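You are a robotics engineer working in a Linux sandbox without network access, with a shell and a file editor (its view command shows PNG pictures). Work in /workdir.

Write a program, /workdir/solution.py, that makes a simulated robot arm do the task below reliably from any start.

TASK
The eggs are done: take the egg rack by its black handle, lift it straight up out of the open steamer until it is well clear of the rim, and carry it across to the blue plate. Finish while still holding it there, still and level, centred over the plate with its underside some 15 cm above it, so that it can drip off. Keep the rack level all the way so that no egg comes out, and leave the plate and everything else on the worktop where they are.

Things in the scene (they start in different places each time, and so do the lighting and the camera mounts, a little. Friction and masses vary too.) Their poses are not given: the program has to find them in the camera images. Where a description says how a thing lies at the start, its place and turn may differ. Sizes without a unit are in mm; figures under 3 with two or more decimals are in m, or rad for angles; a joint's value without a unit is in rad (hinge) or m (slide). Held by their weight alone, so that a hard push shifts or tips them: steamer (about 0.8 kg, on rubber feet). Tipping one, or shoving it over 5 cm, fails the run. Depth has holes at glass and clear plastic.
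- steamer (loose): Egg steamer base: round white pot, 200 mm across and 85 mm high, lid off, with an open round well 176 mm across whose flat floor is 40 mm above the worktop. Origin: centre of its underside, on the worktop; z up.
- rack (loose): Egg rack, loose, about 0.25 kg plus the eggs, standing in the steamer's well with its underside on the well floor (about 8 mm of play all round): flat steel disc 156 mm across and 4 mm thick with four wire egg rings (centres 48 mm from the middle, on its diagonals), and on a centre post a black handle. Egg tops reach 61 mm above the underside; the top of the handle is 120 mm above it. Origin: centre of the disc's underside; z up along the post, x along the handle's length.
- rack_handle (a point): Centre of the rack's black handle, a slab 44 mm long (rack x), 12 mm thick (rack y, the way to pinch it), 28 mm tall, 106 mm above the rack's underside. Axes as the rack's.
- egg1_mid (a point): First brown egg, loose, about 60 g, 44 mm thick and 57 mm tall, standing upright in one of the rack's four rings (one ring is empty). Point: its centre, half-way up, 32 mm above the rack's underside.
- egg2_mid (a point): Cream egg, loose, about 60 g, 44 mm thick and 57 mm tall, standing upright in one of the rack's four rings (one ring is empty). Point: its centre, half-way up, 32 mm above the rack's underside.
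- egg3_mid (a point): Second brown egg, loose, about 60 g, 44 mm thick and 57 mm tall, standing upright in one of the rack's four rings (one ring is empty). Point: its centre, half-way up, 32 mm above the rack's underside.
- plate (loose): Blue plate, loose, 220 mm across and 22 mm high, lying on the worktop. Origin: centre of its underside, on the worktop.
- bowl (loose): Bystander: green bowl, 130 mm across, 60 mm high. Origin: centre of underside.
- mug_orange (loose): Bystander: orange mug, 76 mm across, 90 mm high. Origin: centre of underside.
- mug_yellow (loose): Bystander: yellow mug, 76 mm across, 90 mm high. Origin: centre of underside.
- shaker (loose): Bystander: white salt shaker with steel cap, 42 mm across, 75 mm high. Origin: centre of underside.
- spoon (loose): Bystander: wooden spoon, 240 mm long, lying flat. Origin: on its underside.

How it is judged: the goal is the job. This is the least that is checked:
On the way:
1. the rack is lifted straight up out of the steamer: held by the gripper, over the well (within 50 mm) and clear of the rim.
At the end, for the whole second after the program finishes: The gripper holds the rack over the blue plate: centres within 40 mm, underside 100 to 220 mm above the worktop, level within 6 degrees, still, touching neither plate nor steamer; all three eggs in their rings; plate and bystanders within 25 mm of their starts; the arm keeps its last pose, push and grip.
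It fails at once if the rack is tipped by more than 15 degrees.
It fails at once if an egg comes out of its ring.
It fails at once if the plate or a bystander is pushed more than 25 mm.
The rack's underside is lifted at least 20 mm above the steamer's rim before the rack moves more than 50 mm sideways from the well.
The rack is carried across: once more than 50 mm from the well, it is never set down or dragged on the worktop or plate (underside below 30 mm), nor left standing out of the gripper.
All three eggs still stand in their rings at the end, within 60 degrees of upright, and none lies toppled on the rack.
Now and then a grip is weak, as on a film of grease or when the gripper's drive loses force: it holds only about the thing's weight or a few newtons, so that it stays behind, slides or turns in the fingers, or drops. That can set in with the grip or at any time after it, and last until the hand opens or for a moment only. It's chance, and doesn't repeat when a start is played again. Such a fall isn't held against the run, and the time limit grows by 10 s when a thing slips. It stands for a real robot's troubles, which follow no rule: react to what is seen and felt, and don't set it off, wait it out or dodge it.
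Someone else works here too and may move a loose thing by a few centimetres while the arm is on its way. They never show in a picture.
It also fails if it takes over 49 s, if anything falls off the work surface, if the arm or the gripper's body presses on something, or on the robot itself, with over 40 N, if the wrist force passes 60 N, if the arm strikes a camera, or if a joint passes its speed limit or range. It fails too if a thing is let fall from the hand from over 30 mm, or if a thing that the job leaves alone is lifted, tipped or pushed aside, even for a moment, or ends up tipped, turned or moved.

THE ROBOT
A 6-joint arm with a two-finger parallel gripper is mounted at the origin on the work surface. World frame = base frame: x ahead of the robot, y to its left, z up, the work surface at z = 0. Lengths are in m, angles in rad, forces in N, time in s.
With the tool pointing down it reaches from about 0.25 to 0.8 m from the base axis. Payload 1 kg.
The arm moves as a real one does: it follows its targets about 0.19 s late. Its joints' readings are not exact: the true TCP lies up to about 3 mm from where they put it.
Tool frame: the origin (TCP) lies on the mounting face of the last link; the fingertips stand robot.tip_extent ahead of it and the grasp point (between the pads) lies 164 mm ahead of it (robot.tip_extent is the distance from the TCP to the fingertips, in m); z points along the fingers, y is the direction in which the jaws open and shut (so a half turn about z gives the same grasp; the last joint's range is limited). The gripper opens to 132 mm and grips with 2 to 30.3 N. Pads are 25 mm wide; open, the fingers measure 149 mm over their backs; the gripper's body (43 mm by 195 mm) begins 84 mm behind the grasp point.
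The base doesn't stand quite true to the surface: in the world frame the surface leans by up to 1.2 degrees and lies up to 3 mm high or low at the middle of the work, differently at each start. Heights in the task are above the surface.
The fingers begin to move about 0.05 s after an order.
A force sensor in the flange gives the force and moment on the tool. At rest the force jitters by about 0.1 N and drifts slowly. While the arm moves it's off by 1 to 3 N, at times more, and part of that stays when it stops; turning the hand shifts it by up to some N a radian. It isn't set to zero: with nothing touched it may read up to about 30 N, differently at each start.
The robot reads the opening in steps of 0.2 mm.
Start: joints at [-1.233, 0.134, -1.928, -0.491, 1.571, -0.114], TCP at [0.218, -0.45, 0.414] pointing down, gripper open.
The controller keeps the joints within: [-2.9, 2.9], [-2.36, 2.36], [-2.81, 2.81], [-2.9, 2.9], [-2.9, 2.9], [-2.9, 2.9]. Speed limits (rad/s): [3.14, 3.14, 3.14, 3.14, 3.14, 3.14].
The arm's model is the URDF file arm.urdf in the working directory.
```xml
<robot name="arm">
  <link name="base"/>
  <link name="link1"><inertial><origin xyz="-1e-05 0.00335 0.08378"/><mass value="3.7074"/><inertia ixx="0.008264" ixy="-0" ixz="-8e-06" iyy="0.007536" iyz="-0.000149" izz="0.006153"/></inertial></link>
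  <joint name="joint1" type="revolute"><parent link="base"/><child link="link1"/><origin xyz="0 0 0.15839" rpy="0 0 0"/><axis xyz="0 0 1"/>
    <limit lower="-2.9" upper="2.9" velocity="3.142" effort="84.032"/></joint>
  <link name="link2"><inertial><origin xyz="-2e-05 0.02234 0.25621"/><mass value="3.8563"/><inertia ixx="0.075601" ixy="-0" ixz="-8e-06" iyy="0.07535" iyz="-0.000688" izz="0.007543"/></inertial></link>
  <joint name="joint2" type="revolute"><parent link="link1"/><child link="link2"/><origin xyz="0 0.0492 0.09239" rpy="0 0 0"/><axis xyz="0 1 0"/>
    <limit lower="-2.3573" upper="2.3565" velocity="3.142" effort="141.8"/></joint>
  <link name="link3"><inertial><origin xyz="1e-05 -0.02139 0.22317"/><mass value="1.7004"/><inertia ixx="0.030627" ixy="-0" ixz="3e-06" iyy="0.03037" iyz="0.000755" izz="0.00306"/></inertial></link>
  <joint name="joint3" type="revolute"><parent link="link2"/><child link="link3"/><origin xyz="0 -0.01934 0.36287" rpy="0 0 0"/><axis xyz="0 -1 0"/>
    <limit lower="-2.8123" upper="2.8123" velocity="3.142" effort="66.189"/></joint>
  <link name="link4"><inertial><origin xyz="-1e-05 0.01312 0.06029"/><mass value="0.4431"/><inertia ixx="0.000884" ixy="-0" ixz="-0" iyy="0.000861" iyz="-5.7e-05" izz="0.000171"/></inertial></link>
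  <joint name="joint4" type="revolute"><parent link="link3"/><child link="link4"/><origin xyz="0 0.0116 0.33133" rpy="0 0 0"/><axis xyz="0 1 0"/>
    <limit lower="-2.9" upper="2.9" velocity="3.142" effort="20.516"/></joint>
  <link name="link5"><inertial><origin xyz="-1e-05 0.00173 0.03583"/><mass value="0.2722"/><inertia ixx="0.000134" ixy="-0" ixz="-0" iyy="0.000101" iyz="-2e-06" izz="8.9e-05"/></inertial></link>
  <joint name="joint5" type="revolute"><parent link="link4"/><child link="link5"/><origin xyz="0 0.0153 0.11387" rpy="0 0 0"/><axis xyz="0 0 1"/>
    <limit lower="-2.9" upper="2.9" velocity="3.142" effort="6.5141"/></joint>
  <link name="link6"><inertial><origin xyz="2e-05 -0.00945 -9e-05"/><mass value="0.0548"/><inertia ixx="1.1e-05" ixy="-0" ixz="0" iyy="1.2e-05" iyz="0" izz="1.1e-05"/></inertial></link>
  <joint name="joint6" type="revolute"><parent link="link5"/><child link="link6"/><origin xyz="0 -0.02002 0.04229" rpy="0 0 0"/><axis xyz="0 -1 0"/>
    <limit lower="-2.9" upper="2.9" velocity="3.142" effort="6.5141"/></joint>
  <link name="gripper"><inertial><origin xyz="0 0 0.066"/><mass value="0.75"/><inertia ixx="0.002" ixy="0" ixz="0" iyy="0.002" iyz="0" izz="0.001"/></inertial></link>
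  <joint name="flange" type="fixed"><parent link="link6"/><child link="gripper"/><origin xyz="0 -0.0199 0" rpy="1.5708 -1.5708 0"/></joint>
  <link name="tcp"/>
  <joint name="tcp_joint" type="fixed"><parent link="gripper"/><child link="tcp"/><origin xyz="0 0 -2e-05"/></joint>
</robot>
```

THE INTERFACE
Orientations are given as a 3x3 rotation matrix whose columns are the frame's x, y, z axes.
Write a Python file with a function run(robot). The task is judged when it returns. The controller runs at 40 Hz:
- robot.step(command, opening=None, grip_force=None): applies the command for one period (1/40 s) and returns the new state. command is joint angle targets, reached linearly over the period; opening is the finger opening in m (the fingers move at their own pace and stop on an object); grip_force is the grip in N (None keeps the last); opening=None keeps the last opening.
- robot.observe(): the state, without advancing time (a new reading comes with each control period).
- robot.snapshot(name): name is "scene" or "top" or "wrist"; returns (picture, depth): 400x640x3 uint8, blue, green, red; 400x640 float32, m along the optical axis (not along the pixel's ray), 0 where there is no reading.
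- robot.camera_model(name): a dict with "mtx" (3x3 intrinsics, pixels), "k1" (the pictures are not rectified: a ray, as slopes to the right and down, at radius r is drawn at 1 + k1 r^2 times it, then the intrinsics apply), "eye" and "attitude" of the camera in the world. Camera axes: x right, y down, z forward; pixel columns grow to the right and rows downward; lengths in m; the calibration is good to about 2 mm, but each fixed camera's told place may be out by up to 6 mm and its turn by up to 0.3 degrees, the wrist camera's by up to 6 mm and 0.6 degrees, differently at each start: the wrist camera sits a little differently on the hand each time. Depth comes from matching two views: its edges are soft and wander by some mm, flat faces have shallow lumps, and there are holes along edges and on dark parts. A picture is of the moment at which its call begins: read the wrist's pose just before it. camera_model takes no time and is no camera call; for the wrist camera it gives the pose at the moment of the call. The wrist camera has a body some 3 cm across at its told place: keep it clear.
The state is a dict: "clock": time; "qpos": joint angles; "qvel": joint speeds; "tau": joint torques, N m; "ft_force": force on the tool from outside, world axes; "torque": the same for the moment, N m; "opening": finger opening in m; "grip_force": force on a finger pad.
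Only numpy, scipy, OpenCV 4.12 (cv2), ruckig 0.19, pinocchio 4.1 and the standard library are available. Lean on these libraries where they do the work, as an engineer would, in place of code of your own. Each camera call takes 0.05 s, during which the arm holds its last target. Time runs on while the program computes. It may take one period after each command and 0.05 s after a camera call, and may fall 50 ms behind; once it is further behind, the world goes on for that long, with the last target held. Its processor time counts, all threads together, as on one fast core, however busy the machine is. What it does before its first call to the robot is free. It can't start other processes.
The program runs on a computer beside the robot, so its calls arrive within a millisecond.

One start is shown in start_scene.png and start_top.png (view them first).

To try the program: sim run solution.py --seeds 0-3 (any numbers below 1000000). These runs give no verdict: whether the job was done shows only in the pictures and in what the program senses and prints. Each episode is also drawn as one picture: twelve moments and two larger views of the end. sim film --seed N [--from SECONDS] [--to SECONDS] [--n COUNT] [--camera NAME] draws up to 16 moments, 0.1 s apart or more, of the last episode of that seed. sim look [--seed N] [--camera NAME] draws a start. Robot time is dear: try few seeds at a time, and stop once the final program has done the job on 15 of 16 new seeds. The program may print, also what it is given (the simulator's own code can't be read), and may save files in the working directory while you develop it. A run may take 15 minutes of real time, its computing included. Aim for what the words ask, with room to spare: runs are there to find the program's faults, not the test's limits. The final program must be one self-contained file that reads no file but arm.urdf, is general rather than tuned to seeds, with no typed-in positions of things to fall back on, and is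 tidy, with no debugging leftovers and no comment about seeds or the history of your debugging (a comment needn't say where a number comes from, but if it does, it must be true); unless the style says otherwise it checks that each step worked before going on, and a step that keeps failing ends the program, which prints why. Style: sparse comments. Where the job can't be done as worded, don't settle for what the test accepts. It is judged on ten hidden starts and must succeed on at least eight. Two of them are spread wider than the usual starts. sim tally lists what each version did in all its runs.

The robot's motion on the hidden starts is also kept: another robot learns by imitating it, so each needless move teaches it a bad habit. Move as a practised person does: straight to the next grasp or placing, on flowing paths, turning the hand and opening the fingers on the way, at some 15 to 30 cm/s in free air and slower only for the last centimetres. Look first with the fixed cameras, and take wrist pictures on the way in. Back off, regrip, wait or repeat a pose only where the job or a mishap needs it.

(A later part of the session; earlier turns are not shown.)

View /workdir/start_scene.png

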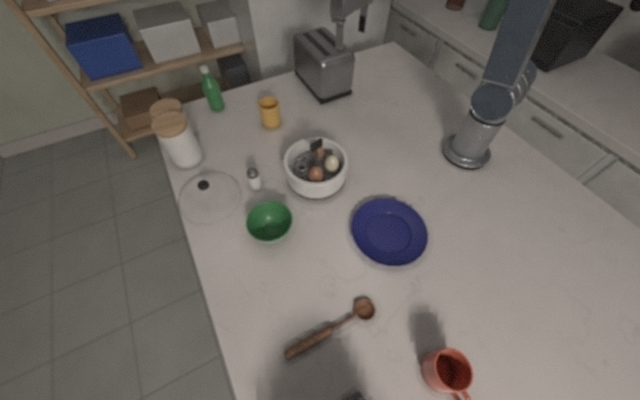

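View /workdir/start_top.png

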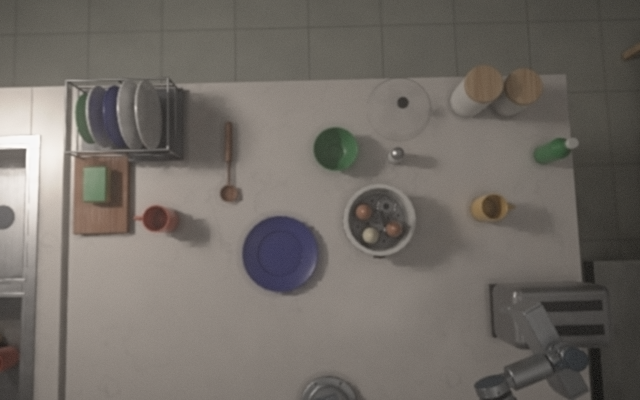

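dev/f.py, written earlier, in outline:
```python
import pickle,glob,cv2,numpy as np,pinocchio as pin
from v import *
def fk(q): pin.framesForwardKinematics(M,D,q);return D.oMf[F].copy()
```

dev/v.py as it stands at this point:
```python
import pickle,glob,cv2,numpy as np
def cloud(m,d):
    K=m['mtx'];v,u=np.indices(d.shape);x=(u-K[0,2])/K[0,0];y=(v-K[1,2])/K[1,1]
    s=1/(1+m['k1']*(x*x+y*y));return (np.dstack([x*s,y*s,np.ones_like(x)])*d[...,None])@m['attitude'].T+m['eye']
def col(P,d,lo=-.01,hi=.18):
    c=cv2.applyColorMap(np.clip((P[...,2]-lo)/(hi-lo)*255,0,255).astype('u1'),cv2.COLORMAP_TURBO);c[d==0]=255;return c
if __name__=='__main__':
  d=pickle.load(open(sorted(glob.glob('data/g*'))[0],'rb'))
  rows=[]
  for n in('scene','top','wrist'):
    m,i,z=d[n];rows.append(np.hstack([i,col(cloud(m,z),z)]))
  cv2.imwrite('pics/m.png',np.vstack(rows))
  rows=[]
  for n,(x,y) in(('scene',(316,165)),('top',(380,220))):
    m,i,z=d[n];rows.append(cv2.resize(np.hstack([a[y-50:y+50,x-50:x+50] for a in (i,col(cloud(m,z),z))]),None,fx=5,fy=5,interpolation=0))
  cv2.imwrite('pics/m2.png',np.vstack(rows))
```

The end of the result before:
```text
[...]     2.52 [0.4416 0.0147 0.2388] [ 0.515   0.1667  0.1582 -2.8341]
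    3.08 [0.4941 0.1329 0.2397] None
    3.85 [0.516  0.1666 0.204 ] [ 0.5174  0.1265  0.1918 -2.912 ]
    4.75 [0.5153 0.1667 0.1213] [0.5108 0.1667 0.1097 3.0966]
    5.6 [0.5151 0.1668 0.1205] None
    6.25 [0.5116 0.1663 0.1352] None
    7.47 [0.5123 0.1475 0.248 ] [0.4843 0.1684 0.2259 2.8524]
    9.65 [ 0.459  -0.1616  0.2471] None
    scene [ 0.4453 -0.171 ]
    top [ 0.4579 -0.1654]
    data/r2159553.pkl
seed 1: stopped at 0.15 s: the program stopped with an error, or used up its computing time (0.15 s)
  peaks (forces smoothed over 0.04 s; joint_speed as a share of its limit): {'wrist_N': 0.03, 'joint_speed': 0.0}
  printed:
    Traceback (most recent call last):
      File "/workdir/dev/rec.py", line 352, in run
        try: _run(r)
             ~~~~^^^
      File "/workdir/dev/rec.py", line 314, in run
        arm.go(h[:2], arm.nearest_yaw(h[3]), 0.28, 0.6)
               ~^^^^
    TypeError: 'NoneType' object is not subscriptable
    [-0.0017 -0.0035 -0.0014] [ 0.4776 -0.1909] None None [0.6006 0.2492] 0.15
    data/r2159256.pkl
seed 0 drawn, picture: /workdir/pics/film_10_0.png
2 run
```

View /workdir/pics/film_10_0.png

```bash
cd /workdir; cat > dev/w.py <<'E'
import sys;from f import *
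log,pics=pickle.load(open(sys.argv[1],'rb'))
rows=[]
for n,m,st,i,z in pics[3:]:
    if n!='wrist':continue
    T=fk(st['qpos']);P=(cloud(m,z)-T.translation)@T.rotation
    c=col(-P,z,-.3,-.1);i=i.copy();cv2.putText(i,'%.2f'%st['clock'],(5,20),0,.7,(0,0,255),2)
    rows.append(np.hstack([i[:,130:530],c[:,130:530]]))
if len(rows)%2:rows.append(rows[0]*0)
cv2.imwrite('pics/m.png',np.vstack([np.hstack(rows[k:k+2]) for k in range(0,len(rows),2)]))
E
cat > dev/l.py <<'E'
import sys;from f import *
np.set_printoptions(precision=3,suppress=True,linewidth=200)
log,pics=pickle.load(open(sys.argv[1],'rb'));a,b,s=map(float,sys.argv[2:5])
pp=None
for k,(q,o,st) in enumerate(log):
    p=fk(st['qpos']).translation;c=fk(q).translation
    J=pin.computeFrameJacobian(M,D,st['qpos'],F,pin.LOCAL_WORLD_ALIGNED);v=np.linalg.norm((J@st['qvel'])[:3])
    if a<=st['clock']<=b and k%s==0: print('%.3f'%st['clock'],(c*1e3).round(1),(p*1e3).round(1),'v%.3f'%v,'o%.1f g%.1f'%(st['opening']*1e3,st['grip_force']),(st['ft_force']-log[0][2]['ft_force']).round(1),(st['torque']-log[0][2]['torque']).round(2))
E
python3 dev/w.py data/r2159553.pkl; python3 dev/l.py data/r2159553.pkl 0 11 2
```

View /workdir/pics/m.png

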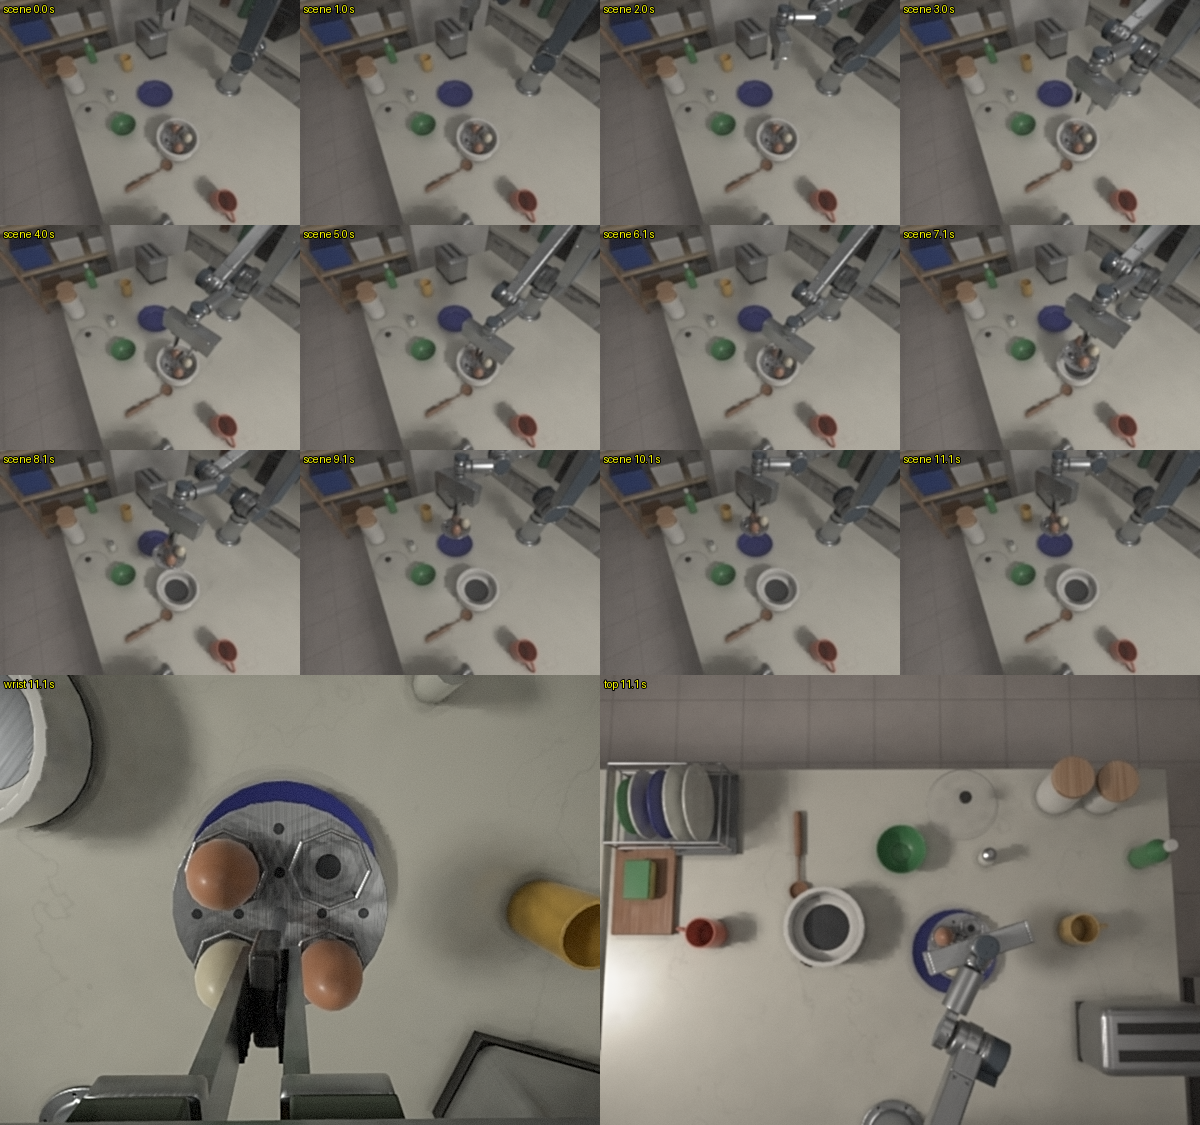

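```text
0.175 [ 218.2 -449.8  413.3] [ 218.2 -449.7  413.3] v0.001 o131.8 g0.0 [0. 0. 0.] [0. 0. 0.]
0.225 [ 218.3 -450.   413.3] [ 218.2 -449.7  413.3] v0.001 o130.0 g0.0 [ 0.3 -0.1 -0.3] [ 0.    0.01 -0.  ]
0.275 [ 218.6 -449.7  413.3] [ 218.2 -449.7  413.3] v0.002 o122.0 g0.0 [ 0.  -0.1  0.1] [0.01 0.   0.  ]
0.325 [ 219.2 -448.7  413.3] [ 218.2 -449.7  413.3] v0.004 o111.2 g0.0 [-0.1 -0.1  0.4] [-0.01 -0.   -0.  ]
0.375 [ 220.3 -446.7  413.3] [ 218.2 -449.6  412.9] v0.006 o99.8 g0.0 [-0.3  0.1  0.6] [-0.    0.01 -0.  ]
0.425 [ 222.  -443.5  413.4] [ 218.2 -449.5  412.6] v0.004 o87.8 g0.0 [-0.3 -0.4  0.1] [-0.01  0.   -0.01]
0.475 [ 224.3 -438.9  413.4] [ 218.4 -449.1  412.9] v0.024 o75.8 g0.0 [-0.1 -0.8 -1. ] [-0.02  0.03 -0.01]
0.525 [ 227.3 -432.9  413.5] [ 219.3 -447.9  413.9] v0.049 o65.8 g0.0 [-0.6 -0.8 -1.1] [-0.05  0.03 -0.01]
0.575 [ 230.9 -425.6  413.6] [ 220.9 -445.3  414.5] v0.080 o62.0 g0.0 [-1.3  0.1 -1.3] [-0.04  0.04 -0.  ]
0.625 [ 235.3 -416.9  413.7] [ 223.1 -441.   414.5] v0.112 o60.8 g0.0 [-1.4 -0.6 -0.5] [-0.06  0.03 -0.02]
0.675 [ 240.2 -406.9  413.8] [ 225.9 -435.4  414.2] v0.141 o60.2 g0.0 [-2.3 -0.2  0.2] [-0.05  0.06 -0.  ]
0.725 [ 245.6 -395.9  413.9] [ 229.4 -428.4  413.9] v0.170 o60.0 g0.0 [-1.8 -1.7 -0.5] [-0.05  0.04 -0.01]
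0.775 [ 251.5 -384.1  414.1] [ 233.6 -420.2  413.8] v0.196 o60.0 g0.0 [-2.7 -0.3  0.7] [-0.05  0.05 -0.01]
0.825 [ 257.5 -371.8  414.2] [ 238.3 -410.9  413.9] v0.220 o60.0 g0.0 [-2.3 -0.9  0.1] [-0.06  0.04 -0.01]
0.875 [ 263.7 -359.3  414.4] [ 243.5 -400.7  414. ] v0.239 o60.0 g0.0 [-1.7 -0.5 -0.7] [-0.06  0.06 -0.01]
0.925 [ 269.9 -346.8  414.5] [ 249.  -389.7  414.2] v0.253 o60.0 g0.0 [-1.7 -0.8 -1.4] [-0.07  0.05 -0.02]
0.975 [ 276.1 -334.2  414.7] [ 254.8 -378.1  414.4] v0.265 o60.0 g0.0 [-3.1 -0.7 -0.7] [-0.06  0.06 -0.02]
1.025 [ 282.3 -321.7  414.8] [ 260.8 -366.2  414.7] v0.270 o60.0 g0.0 [ 0.4  0.9 -0.3] [-0.07  0.05 -0.02]
1.075 [ 288.4 -309.1  415. ] [ 266.9 -353.9  415. ] v0.275 o60.0 g0.0 [-2.6  1.   0.1] [-0.09  0.07 -0.02]
1.125 [ 294.6 -296.6  415.1] [ 273.1 -341.6  415.3] v0.277 o60.0 g0.0 [-2.6  0.5 -0.1] [-0.08  0.07 -0.03]
1.175 [ 300.8 -284.   415.3] [ 279.2 -329.1  415.4] v0.278 o60.0 g0.0 [-2.5 -1.2 -0.1] [-0.09  0.07 -0.03]
1.225 [ 307.  -271.5  415.4] [ 285.4 -316.6  415.6] v0.278 o60.0 g0.0 [-2.4 -0.3 -0.1] [-0.11  0.09 -0.04]
1.275 [ 313.2 -258.9  415.6] [ 291.5 -304.1  415.7] v0.279 o60.0 g0.0 [-3.9 -0.4  0.1] [-0.11  0.08 -0.04]
1.325 [ 319.4 -246.4  415.7] [ 297.7 -291.6  415.9] v0.280 o60.0 g0.0 [-4.6 -0.2 -0.5] [-0.12  0.09 -0.04]
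1.375 [ 325.6 -233.8  415.9] [ 303.8 -279.   416. ] v0.279 o60.0 g0.0 [-3.7  1.2 -1.6] [-0.13  0.1  -0.04]
1.425 [ 331.8 -221.2  416. ] [ 310.  -266.5  416.2] v0.280 o60.0 g0.0 [-3.7 -0.6 -1.8] [-0.13  0.09 -0.04]
1.475 [ 337.9 -208.7  416.2] [ 316.1 -254.   416.3] v0.280 o60.0 g0.0 [-4.3 -0.2  0.1] [-0.15  0.12 -0.05]
1.525 [ 344.1 -196.1  416.3] [ 322.3 -241.4  416.4] v0.279 o60.0 g0.0 [-5.3  0.2  0.5] [-0.16  0.11 -0.05]
1.575 [ 350.3 -183.6  416.5] [ 328.4 -228.9  416.6] v0.279 o60.0 g0.0 [-5.2 -0.  -0.2] [-0.16  0.11 -0.06]
1.625 [ 356.5 -171.   416.6] [ 334.6 -216.4  416.7] v0.279 o60.0 g0.0 [-4.6  0.5  1.4] [-0.16  0.11 -0.06]
1.675 [ 362.7 -158.5  416.8] [ 340.7 -203.9  416.9] v0.279 o60.0 g0.0 [-5.6 -1.4 -0.1] [-0.18  0.12 -0.06]
1.725 [ 368.9 -145.9  416.9] [ 346.9 -191.3  417. ] v0.279 o60.0 g0.0 [-4.7  0.3 -0.8] [-0.19  0.12 -0.06]
1.775 [ 375.1 -133.3  417.1] [ 353.  -178.8  417.2] v0.277 o60.0 g0.0 [-6.   0.6 -0.5] [-0.21  0.12 -0.07]
1.825 [ 381.2 -120.8  417.2] [ 359.1 -166.2  417.2] v0.279 o60.0 g0.0 [-5.5 -0.9  0.2] [-0.22  0.11 -0.07]
1.875 [ 387.4 -108.2  417.3] [ 364.7 -153.4  417.2] v0.280 o60.0 g0.0 [-5.5 -1.3 -0.1] [-0.23  0.11 -0.07]
1.925 [393.6 -95.7 417.5] [ 370.  -140.4  417.1] v0.279 o60.0 g0.0 [-4.5 -0.7 -0.2] [-0.22  0.12 -0.08]
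1.975 [399.8 -83.1 417.6] [ 375.5 -127.6  416.9] v0.277 o60.0 g0.0 [-6.5 -2.4 -0.1] [-0.23  0.13 -0.08]
2.025 [406.  -70.5 417.8] [ 381.3 -115.1  416.9] v0.277 o60.0 g0.0 [-5.8 -1.  -1. ] [-0.25  0.12 -0.09]
2.075 [412.2 -58.  417.9] [ 387.4 -102.6  417. ] v0.278 o60.0 g0.0 [-7.  -1.8 -0.6] [-0.27  0.14 -0.08]
2.125 [418.3 -45.4 418.1] [393.6 -90.2 417.3] v0.278 o60.0 g0.0 [-8.2 -1.5 -0.1] [-0.28  0.13 -0.09]
2.175 [424.5 -32.9 418.2] [399.7 -77.7 417.6] v0.277 o60.0 g0.0 [-8.7 -1.9 -0.1] [-0.28  0.12 -0.09]
2.225 [430.7 -20.3 418.4] [405.8 -65.3 417.7] v0.277 o60.0 g0.0 [-8.5 -2.5  0.5] [-0.3   0.13 -0.09]
2.275 [436.9  -7.7 418.5] [412.  -52.9 417.9] v0.278 o60.0 g0.0 [-6.9 -1.3  0.5] [-0.31  0.14 -0.09]
2.325 [443.1   4.8 418.7] [418.1 -40.4 418.1] v0.277 o60.0 g0.0 [-7.6 -1.5  0.4] [-0.33  0.12 -0.1 ]
2.375 [449.3  17.4 418.8] [424.2 -28.  418.3] v0.277 o60.0 g0.0 [-9.3 -3.1 -0.1] [-0.33  0.13 -0.1 ]
2.425 [455.5  29.9 419. ] [430.4 -15.5 418.5] v0.279 o60.0 g0.0 [-8.2 -2.6 -1. ] [-0.35  0.12 -0.11]
2.475 [461.6  42.5 419.1] [436.5  -3.  418.7] v0.278 o60.0 g0.0 [-9.1 -2.6 -0.5] [-0.35  0.11 -0.11]
2.525 [467.8  55.  419.3] [442.7   9.4 418.9] v0.278 o60.0 g0.0 [-9.9 -3.7  0. ] [-0.35  0.11 -0.12]
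2.625 [474.   67.6 419.4] [454.6  33.6 419.4] v0.238 o60.0 g0.0 [-8.  -3.4 -0.3] [-0.32  0.08 -0.11]
2.675 [479.8  80.3 419.6] [459.3  43.4 419.5] v0.205 o60.0 g0.0 [-8.5 -3.  -0.6] [-0.37  0.1  -0.12]
2.725 [485.2  92.7 419.7] [463.7  52.8 419.6] v0.214 o60.0 g0.0 [-8.6 -3.3 -2. ] [-0.42  0.12 -0.13]
2.775 [489.7 104.7 419.9] [468.5  62.9 419.9] v0.234 o60.0 g0.0 [-8.4 -3.6 -2. ] [-0.41  0.12 -0.12]
2.825 [493.4 116.  420. ] [473.7  73.8 420.5] v0.247 o60.0 g0.0 [-9.5 -3.7  0.3] [-0.42  0.1  -0.13]
2.875 [496.7 126.2 420.1] [478.8  85.2 420.8] v0.250 o60.0 g0.0 [-8.6 -5.1 -0.4] [-0.41  0.08 -0.14]
2.925 [499.8 135.1 420.2] [483.5  96.7 421. ] v0.243 o60.0 g0.0 [-7.6 -4.7 -0.5] [-0.42  0.08 -0.13]
2.975 [502.9 142.7 420.3] [487.6 107.8 421.1] v0.230 o60.0 g0.0 [-9.  -4.7 -0.1] [-0.4   0.07 -0.13]
3.025 [505.9 148.9 420.4] [491.2 118.2 421.2] v0.210 o60.0 g0.0 [-9.5 -5.9  1.5] [-0.42  0.07 -0.14]
3.075 [508.9 153.7 420.5] [494.6 127.7 421.3] v0.189 o60.0 g0.0 [-9.4 -3.6  0.5] [-0.42  0.08 -0.14]
3.175 [511.6 157.2 420.5] [500.7 142.7 421.5] v0.130 o60.0 g0.0 [-10.1  -4.9  -0.9] [-0.4   0.06 -0.14]
3.225 [513.7 159.4 420.3] [503.4 147.7 421.6] v0.099 o60.0 g0.0 [-9.8 -6.2  0.5] [-0.43  0.07 -0.15]
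3.275 [514.9 160.7 419.6] [506.  151.5 421.4] v0.085 o60.0 g0.0 [-9.9 -5.2  0.3] [-0.44  0.07 -0.14]
3.325 [515.5 161.3 418.4] [508.5 154.4 421.2] v0.071 o60.0 g0.0 [-9.3 -6.3 -0.4] [-0.45  0.07 -0.15]
3.375 [515.7 161.5 416.4] [510.8 156.8 420.8] v0.059 o60.0 g0.0 [-10.5  -6.3  -0.4] [-0.46  0.06 -0.15]
3.425 [515.7 161.6 413.4] [512.5 158.4 420. ] v0.045 o60.0 g0.0 [-10.3  -5.8   0.3] [-0.46  0.05 -0.15]
3.475 [515.7 161.6 409.4] [513.6 159.5 418.4] v0.046 o60.0 g0.0 [-10.3  -5.4   0. ] [-0.45  0.07 -0.15]
3.525 [515.6 161.7 404.4] [514.5 160.2 416.6] v0.031 o60.0 g0.0 [-9.9 -5.5 -0.8] [-0.45  0.07 -0.15]
3.575 [515.6 161.7 398.5] [515.5 160.7 415.4] v0.036 o60.0 g0.0 [-10.2  -5.9   0. ] [-0.46  0.06 -0.15]
3.625 [515.6 161.8 391.9] [516.2 161.1 413.1] v0.064 o60.0 g0.0 [-10.2  -6.2  -0.3] [-0.48  0.05 -0.16]
3.675 [515.6 161.9 384.8] [516.4 161.3 408.8] v0.107 o60.0 g0.0 [-10.6  -5.7   0.5] [-0.45  0.06 -0.15]
3.725 [515.6 162.  377.4] [516.3 161.4 402.8] v0.129 o60.0 g0.0 [-11.   -6.    0.2] [-0.47  0.06 -0.16]
3.775 [515.6 162.1 369.9] [516.2 161.5 396.2] v0.136 o60.0 g0.0 [-9.9 -6.4  0.6] [-0.48  0.06 -0.15]
3.825 [515.6 162.2 362.4] [516.2 161.6 389.4] v0.138 o60.0 g0.0 [-9.2 -6.1  0.4] [-0.47  0.06 -0.15]
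3.925 [515.6 162.3 354.9] [516.3 161.9 375.2] v0.143 o60.0 g0.0 [-10.5  -5.2  -0.5] [-0.45  0.06 -0.15]
3.975 [515.6 162.4 347.4] [516.2 161.9 368.6] v0.120 o60.0 g0.0 [-10.2  -6.   -0.4] [-0.46  0.05 -0.15]
4.025 [515.5 162.5 340. ] [516.2 162.  363.1] v0.101 o60.0 g0.0 [-10.4  -4.8   0.2] [-0.45  0.05 -0.16]
4.075 [515.5 162.6 332.8] [516.3 162.1 357.8] v0.111 o60.0 g0.0 [-9.6 -6.   1. ] [-0.46  0.06 -0.15]
4.125 [515.5 162.7 326. ] [516.4 162.2 351.9] v0.126 o60.0 g0.0 [-9.7 -7.   0.1] [-0.47  0.04 -0.16]
4.175 [515.5 162.7 319.9] [516.4 162.3 345.2] v0.139 o60.0 g0.0 [-10.   -6.4   0.4] [-0.46  0.05 -0.15]
4.225 [515.5 162.8 314.7] [516.3 162.4 338.2] v0.140 o60.0 g0.0 [-9.4 -6.8  0.5] [-0.46  0.04 -0.16]
4.275 [515.5 162.9 310.4] [516.3 162.4 331.4] v0.133 o60.0 g0.0 [-9.6 -5.9  0.6] [-0.46  0.06 -0.16]
4.325 [515.5 162.9 307.1] [516.2 162.5 325. ] v0.120 o60.0 g0.0 [-10.9  -5.7  -0.5] [-0.46  0.07 -0.15]
4.375 [515.5 162.9 304.8] [516.2 162.5 319.4] v0.105 o60.0 g0.0 [-10.7  -5.   -0.1] [-0.47  0.05 -0.16]
4.425 [515.5 162.9 303.4] [516.1 162.6 314.6] v0.085 o60.0 g0.0 [-10.5  -5.6  -0.3] [-0.46  0.05 -0.16]
4.475 [515.5 163.  302.6] [516.  162.7 310.7] v0.068 o60.0 g0.0 [-9.5 -4.9 -0.6] [-0.47  0.04 -0.16]
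4.525 [515.5 163.  302.3] [515.9 162.7 307.8] v0.050 o60.0 g0.0 [-9.8 -5.2 -0. ] [-0.47  0.05 -0.16]
4.575 [515.5 163.  302.2] [515.8 162.8 305.7] v0.032 o60.0 g0.0 [-10.   -5.6  -0.4] [-0.46  0.05 -0.16]
4.625 [515.5 163.  302.2] [515.7 162.8 304.4] v0.022 o60.0 g0.0 [-10.2  -6.1  -0. ] [-0.47  0.06 -0.16]
4.675 [515.5 163.  302.2] [515.7 162.9 303.7] v0.010 o60.0 g0.0 [-10.3  -5.7  -0.3] [-0.46  0.06 -0.15]
4.725 [515.5 163.  302.2] [515.7 162.9 303.3] v0.005 o60.0 g0.0 [-9.9 -5.6  0. ] [-0.46  0.06 -0.15]
4.825 [515.5 163.  302.2] [515.6 163.  303. ] v0.003 o60.0 g0.0 [-10.4  -5.7  -0.1] [-0.46  0.06 -0.15]
4.875 [515.5 163.  302.2] [515.6 163.  302.9] v0.001 o58.2 g0.0 [-10.2  -6.    0. ] [-0.47  0.06 -0.15]
4.925 [515.5 163.  302.2] [515.6 163.  302.8] v0.003 o50.2 g0.0 [-10.2  -5.8  -0. ] [-0.46  0.06 -0.16]
4.975 [515.5 163.  302.2] [515.5 163.  302.6] v0.004 o39.5 g0.0 [-10.2  -5.9  -0.4] [-0.47  0.06 -0.15]
5.025 [515.5 163.  302.2] [515.5 163.  302.5] v0.000 o28.0 g0.0 [-10.4  -5.6  -0.2] [-0.47  0.06 -0.15]
5.075 [515.5 163.  302.2] [515.5 163.  302.4] v0.001 o16.0 g0.0 [-10.   -6.   -0.1] [-0.47  0.06 -0.15]
5.125 [515.5 163.  302.2] [515.5 163.  302.4] v0.002 o11.8 g30.0 [-11.3  -5.6  -0.5] [-0.42  0.14 -0.15]
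5.175 [515.5 163.  302.2] [515.5 163.  302.4] v0.001 o11.8 g30.0 [-11.2  -6.4   0.8] [-0.62  0.17 -0.16]
5.225 [515.5 163.  302.2] [515.5 163.  302.4] v0.001 o11.8 g30.0 [-11.1  -6.1   0.7] [-0.6   0.2  -0.16]
5.275 [515.5 163.  302.2] [515.5 163.  302.4] v0.001 o11.8 g30.0 [-11.2  -6.4   0.9] [-0.6   0.19 -0.15]
5.325 [515.5 163.  302.2] [515.5 163.  302.4] v0.002 o11.8 g30.0 [-10.9  -6.3   0.8] [-0.6   0.19 -0.15]
5.375 [515.5 163.  302.2] [515.5 163.  302.4] v0.001 o11.8 g30.0 [-11.   -6.    0.9] [-0.6   0.18 -0.17]
5.425 [515.5 163.  302.2] [515.5 163.  302.4] v0.001 o11.8 g30.0 [-11.1  -6.4   0.8] [-0.59  0.19 -0.16]
5.475 [515.5 163.  302.2] [515.5 163.  302.4] v0.002 o11.8 g30.0 [-11.2  -6.3   0.9] [-0.61  0.19 -0.16]
5.525 [515.5 163.  302.2] [515.5 163.  302.4] v0.001 o11.8 g30.0 [-11.1  -6.6   0.7] [-0.6   0.18 -0.16]
5.575 [515.5 163.  302.2] [515.5 163.  302.4] v0.002 o11.8 g30.0 [-10.9  -6.2   0.4] [-0.6   0.19 -0.16]
5.675 [515.5 163.  302.2] [515.5 163.  302.4] v0.002 o11.8 g30.0 [-10.7  -6.3   1. ] [-0.6   0.19 -0.16]
5.725 [515.5 163.  302.3] [515.5 163.  302.4] v0.001 o11.8 g30.0 [-11.1  -6.3   1. ] [-0.6   0.18 -0.16]
5.775 [515.5 163.  302.7] [515.5 163.  302.4] v0.002 o11.8 g30.0 [-10.9  -6.3   1.3] [-0.6   0.18 -0.15]
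5.825 [515.5 162.9 303.6] [515.5 163.  302.4] v0.002 o11.8 g30.0 [-11.1  -6.4   0.7] [-0.6   0.19 -0.16]
5.875 [515.5 162.9 305.2] [515.5 163.  302.4] v0.002 o11.8 g30.0 [-11.1  -6.5   1. ] [-0.6   0.19 -0.16]
5.925 [515.5 162.9 307.7] [515.5 163.  302.4] v0.001 o11.8 g30.0 [-10.9  -6.2   0.9] [-0.6   0.18 -0.15]
5.975 [515.5 162.8 311.2] [515.5 163.  302.4] v0.003 o11.8 g30.0 [-8.8 -5.7  3.3] [-0.47 -0.26 -0.16]
6.025 [515.5 162.8 315.7] [515.3 163.  302.4] v0.010 o11.8 g30.0 [-8.3 -5.   2.7] [-0.41 -0.4  -0.16]
6.075 [515.5 162.7 321.2] [514.7 162.9 302.7] v0.023 o11.8 g30.0 [-9.3 -5.  -2. ] [-0.42 -0.38 -0.17]
6.125 [515.5 162.6 327.5] [514.  162.7 304.2] v0.046 o11.8 g30.0 [-10.9  -5.5  -5.1] [-0.52  0.2  -0.16]
6.175 [515.5 162.6 334.3] [513.7 162.7 307.8] v0.096 o11.8 g30.0 [-10.9  -5.9  -4.2] [-0.51  0.11 -0.16]
6.225 [515.5 162.5 341.6] [514.  162.7 313.6] v0.135 o11.8 g30.0 [-11.   -7.1  -4.8] [-0.52  0.04 -0.16]
6.325 [515.6 162.4 349.1] [514.8 162.9 327.9] v0.139 o11.8 g30.0 [-10.9  -6.3  -2.6] [-0.48  0.02 -0.16]
6.375 [515.6 162.3 356.6] [514.9 162.9 334.2] v0.114 o11.8 g30.0 [-9.  -5.7 -4.1] [-0.48 -0.03 -0.17]
6.425 [515.6 162.2 364.1] [514.9 162.9 339.4] v0.097 o11.8 g30.0 [-10.8  -5.8  -4.8] [-0.48 -0.   -0.16]
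6.475 [515.6 162.1 371.6] [514.7 162.9 344.4] v0.106 o11.8 g30.0 [-10.7  -5.2  -4.1] [-0.49  0.03 -0.16]
6.525 [515.6 162.  379.1] [514.7 162.9 350.2] v0.125 o11.8 g30.0 [-10.8  -6.7  -5.1] [-0.51  0.03 -0.15]
6.575 [515.6 161.9 386.6] [514.7 162.9 356.8] v0.143 o11.8 g30.0 [-10.9  -6.   -4.6] [-0.49  0.03 -0.16]
6.625 [515.6 161.8 393.9] [514.8 162.9 364. ] v0.147 o11.8 g30.0 [-10.7  -5.6  -4. ] [-0.49  0.03 -0.16]
6.675 [515.6 161.7 401. ] [514.9 162.9 371.5] v0.148 o11.8 g30.0 [-9.9 -5.7 -3.7] [-0.48  0.03 -0.16]
6.725 [515.6 161.6 407.5] [514.9 162.9 378.9] v0.148 o11.8 g30.0 [-9.1 -5.9 -3.6] [-0.49  0.02 -0.16]
6.775 [515.7 161.6 413.3] [514.9 162.9 386.2] v0.145 o11.8 g30.0 [-10.4  -6.2  -4.3] [-0.49  0.03 -0.16]
6.825 [515.7 161.5 418.2] [514.9 162.9 393.3] v0.139 o11.8 g30.0 [-9.  -5.9 -3.9] [-0.49  0.02 -0.16]
6.875 [515.7 161.4 422.1] [514.9 162.9 400. ] v0.127 o11.8 g30.0 [-9.7 -5.8 -3. ] [-0.48  0.03 -0.16]
6.925 [515.7 161.4 425. ] [514.9 162.9 406.1] v0.114 o11.8 g30.0 [-10.8  -5.1  -3.1] [-0.49  0.03 -0.16]
6.975 [515.6 161.1 427. ] [514.9 162.9 411.5] v0.098 o11.8 g30.0 [-10.   -5.6  -3.4] [-0.49  0.04 -0.16]
7.025 [515.5 160.5 428.1] [514.9 162.9 416. ] v0.088 o11.8 g30.0 [-9.8 -6.3 -4.2] [-0.51  0.04 -0.16]
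7.075 [515.3 159.3 428.7] [514.9 162.9 419.9] v0.066 o11.8 g30.0 [-10.   -5.6  -3.3] [-0.5   0.03 -0.16]
7.125 [515.  157.2 428.9] [514.9 162.9 422.9] v0.051 o11.8 g30.0 [-10.4  -5.3  -3. ] [-0.46  0.03 -0.15]
7.175 [514.5 154.3 428.9] [514.8 162.4 424.9] v0.036 o11.8 g30.0 [-10.3  -4.7  -3.6] [-0.45  0.03 -0.16]
7.225 [513.8 150.3 428.8] [514.6 161.2 426.2] v0.037 o11.8 g30.0 [-9.9 -4.8 -4. ] [-0.44  0.03 -0.15]
7.275 [513.  145.4 428.8] [514.6 159.2 427.4] v0.057 o11.8 g30.0 [-9.9 -5.2 -5. ] [-0.44  0.06 -0.15]
7.325 [512.  139.5 428.7] [514.8 156.3 429.1] v0.076 o11.8 g30.0 [-9.1 -4.9 -3.9] [-0.45  0.03 -0.16]
7.375 [510.8 132.6 428.6] [514.7 152.5 430.3] v0.086 o11.8 g30.0 [-8.9 -4.8 -3.5] [-0.43  0.   -0.16]
7.425 [509.4 124.8 428.5] [513.9 147.8 430.4] v0.107 o11.8 g30.0 [-10.4  -4.5  -3.8] [-0.43  0.01 -0.16]
7.475 [508.  116.1 428.4] [512.8 142.  429.7] v0.126 o11.8 g30.0 [-9.8 -4.4 -3.9] [-0.43  0.01 -0.16]
7.575 [506.4 106.9 428.3] [510.2 128.5 428.4] v0.130 o11.8 g30.0 [-9.5 -5.5 -5. ] [-0.57  0.05 -0.16]
7.625 [504.7  97.3 428.2] [509.2 122.5 428.3] v0.120 o11.8 g30.0 [-10.3  -5.   -5.2] [-0.47  0.04 -0.16]
7.675 [503.1  87.4 428. ] [508.2 116.3 428.5] v0.133 o11.8 g30.0 [-10.8  -4.7  -4.1] [-0.4   0.03 -0.15]
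7.725 [501.4  77.6 427.9] [507.1 109.1 428.5] v0.156 o11.8 g30.0 [-10.6  -4.2  -4.7] [-0.41  0.01 -0.16]
7.775 [499.7  67.7 427.8] [505.7 100.9 428.4] v0.174 o11.8 g30.0 [-10.   -4.4  -3.9] [-0.43  0.02 -0.16]
7.825 [498.   57.9 427.7] [504.1  92.  428.2] v0.186 o11.8 g30.0 [-9.7 -4.5 -4.4] [-0.46  0.04 -0.15]
7.875 [496.3  48.  427.5] [502.5  82.6 428.1] v0.194 o11.8 g30.0 [-9.6 -4.1 -3.4] [-0.47  0.04 -0.16]
7.925 [494.7  38.1 427.4] [500.9  73.  428. ] v0.195 o11.8 g30.0 [-10.2  -3.9  -2.9] [-0.49  0.04 -0.15]
7.975 [493.   28.3 427.3] [499.3  63.3 427.9] v0.196 o11.8 g30.0 [-10.8  -5.7  -4.1] [-0.48  0.04 -0.15]
8.025 [491.3  18.4 427.2] [497.6  53.5 427.8] v0.198 o11.8 g30.0 [-10.   -5.2  -4.9] [-0.47  0.04 -0.16]
8.075 [489.6   8.6 427.1] [495.9  43.7 427.7] v0.198 o11.8 g30.0 [-9.7 -4.  -4.3] [-0.47  0.03 -0.16]
8.125 [487.9  -1.3 426.9] [494.2  33.8 427.6] v0.200 o11.8 g30.0 [-10.9  -5.1  -3.4] [-0.48  0.05 -0.15]
8.175 [486.2 -11.1 426.8] [492.5  24.  427.5] v0.201 o11.8 g30.0 [-10.8  -4.5  -3.7] [-0.48  0.04 -0.16]
8.225 [484.6 -21.  426.7] [490.8  14.2 427.4] v0.199 o11.8 g30.0 [-10.5  -4.9  -2.9] [-0.47  0.05 -0.15]
8.275 [482.9 -30.8 426.6] [489.1   4.3 427.3] v0.201 o11.8 g30.0 [-9.4 -5.2 -4. ] [-0.48  0.04 -0.16]
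8.325 [481.2 -40.7 426.5] [487.4  -5.5 427.1] v0.198 o11.8 g30.0 [-9.8 -7.5 -3. ] [-0.49  0.04 -0.16]
8.375 [479.5 -50.6 426.3] [485.7 -15.4 427. ] v0.200 o11.8 g30.0 [-10.4  -6.5  -4.4] [-0.49  0.05 -0.15]
8.425 [477.8 -60.4 426.2] [484.1 -25.2 426.9] v0.199 o11.8 g30.0 [-10.   -5.9  -3.3] [-0.48  0.04 -0.16]
8.475 [476.1 -70.3 426.1] [482.4 -35.  426.8] v0.200 o11.8 g30.0 [-10.6  -5.9  -3.3] [-0.48  0.03 -0.15]
8.525 [474.5 -80.1 426. ] [480.7 -44.9 426.7] v0.200 o11.8 g30.0 [-10.4  -4.4  -4.6] [-0.49  0.04 -0.16]
8.575 [472.8 -90.  425.8] [479.  -54.7 426.5] v0.201 o11.8 g30.0 [-9.8 -5.9 -5.1] [-0.49  0.05 -0.16]
8.625 [471.1 -99.8 425.7] [477.3 -64.5 426.4] v0.200 o11.8 g30.0 [-9.9 -7.2 -4.9] [-0.49  0.05 -0.15]
8.675 [ 469.4 -109.6  425.6] [475.6 -74.4 426.3] v0.199 o11.8 g30.0 [-9.6 -6.2 -4.8] [-0.48  0.03 -0.17]
8.725 [ 467.8 -119.   425.5] [473.9 -84.2 426.2] v0.199 o11.8 g30.0 [-8.6 -5.3 -3.3] [-0.49  0.04 -0.16]
8.775 [ 466.3 -127.8  425.4] [472.  -94.  426.2] v0.197 o11.8 g30.0 [-7.5 -5.7 -4. ] [-0.49  0.01 -0.16]
8.825 [ 464.9 -136.   425.3] [ 470.  -103.5  426.2] v0.192 o11.8 g30.0 [-9.9 -5.1 -5.6] [-0.5   0.03 -0.16]
8.875 [ 463.7 -143.2  425.2] [ 467.9 -112.7  426.2] v0.185 o11.8 g30.0 [-10.3  -5.7  -5.4] [-0.5   0.05 -0.16]
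8.925 [ 462.6 -149.5  425.1] [ 465.7 -121.4  426.2] v0.173 o11.8 g30.0 [-10.7  -5.9  -3. ] [-0.5   0.04 -0.16]
8.975 [ 461.7 -154.8  425. ] [ 463.7 -129.5  426. ] v0.161 o11.8 g30.0 [-10.2  -7.2  -3.1] [-0.53  0.08 -0.15]
9.025 [ 461.  -159.1  425. ] [ 462.2 -137.   425.8] v0.144 o11.8 g30.0 [-10.4  -6.2  -3.3] [-0.53  0.09 -0.15]
9.075 [ 460.4 -162.4  424.9] [ 461.1 -143.7  425.7] v0.128 o11.8 g30.0 [-10.4  -6.5  -3.5] [-0.55  0.08 -0.15]
9.125 [ 460.  -164.7  424.9] [ 460.5 -149.6  425.8] v0.109 o11.8 g30.0 [-9.9 -5.8 -3. ] [-0.52  0.07 -0.16]
9.175 [ 459.8 -166.2  424.9] [ 460.2 -154.6  425.7] v0.089 o11.8 g30.0 [-10.   -5.9  -3.6] [-0.52  0.05 -0.15]
9.225 [ 459.6 -167.   424.9] [ 459.9 -158.6  425.6] v0.070 o11.8 g30.0 [-10.5  -6.3  -4.4] [-0.54  0.06 -0.15]
9.275 [ 459.6 -167.3  424.9] [ 459.7 -161.6  425.3] v0.049 o11.8 g30.0 [-9.9 -5.5 -3.1] [-0.52  0.06 -0.16]
9.325 [ 459.6 -167.4  424.9] [ 459.6 -163.7  425.1] v0.034 o11.8 g30.0 [-9.7 -5.4 -3.8] [-0.51  0.05 -0.16]
9.375 [ 459.6 -167.4  424.9] [ 459.5 -165.1  425. ] v0.023 o11.8 g30.0 [-9.5 -5.4 -3.9] [-0.5   0.04 -0.16]
9.425 [ 459.6 -167.4  424.9] [ 459.5 -165.9  424.9] v0.011 o11.8 g30.0 [-9.9 -5.4 -3.8] [-0.5   0.04 -0.16]
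9.475 [ 459.6 -167.4  424.9] [ 459.5 -166.4  424.9] v0.006 o11.8 g30.0 [-9.7 -5.5 -4. ] [-0.49  0.04 -0.16]
9.525 [ 459.6 -167.4  424.9] [ 459.5 -166.6  424.9] v0.004 o11.8 g30.0 [-9.6 -5.5 -4.4] [-0.48  0.04 -0.16]
9.575 [ 459.6 -167.4  424.9] [ 459.6 -166.8  424.9] v0.002 o11.8 g30.0 [-9.8 -5.5 -4.3] [-0.48  0.04 -0.15]
9.625 [ 459.6 -167.4  424.9] [ 459.6 -166.9  424.9] v0.003 o11.8 g30.0 [-9.6 -5.3 -3.7] [-0.48  0.04 -0.16]
```

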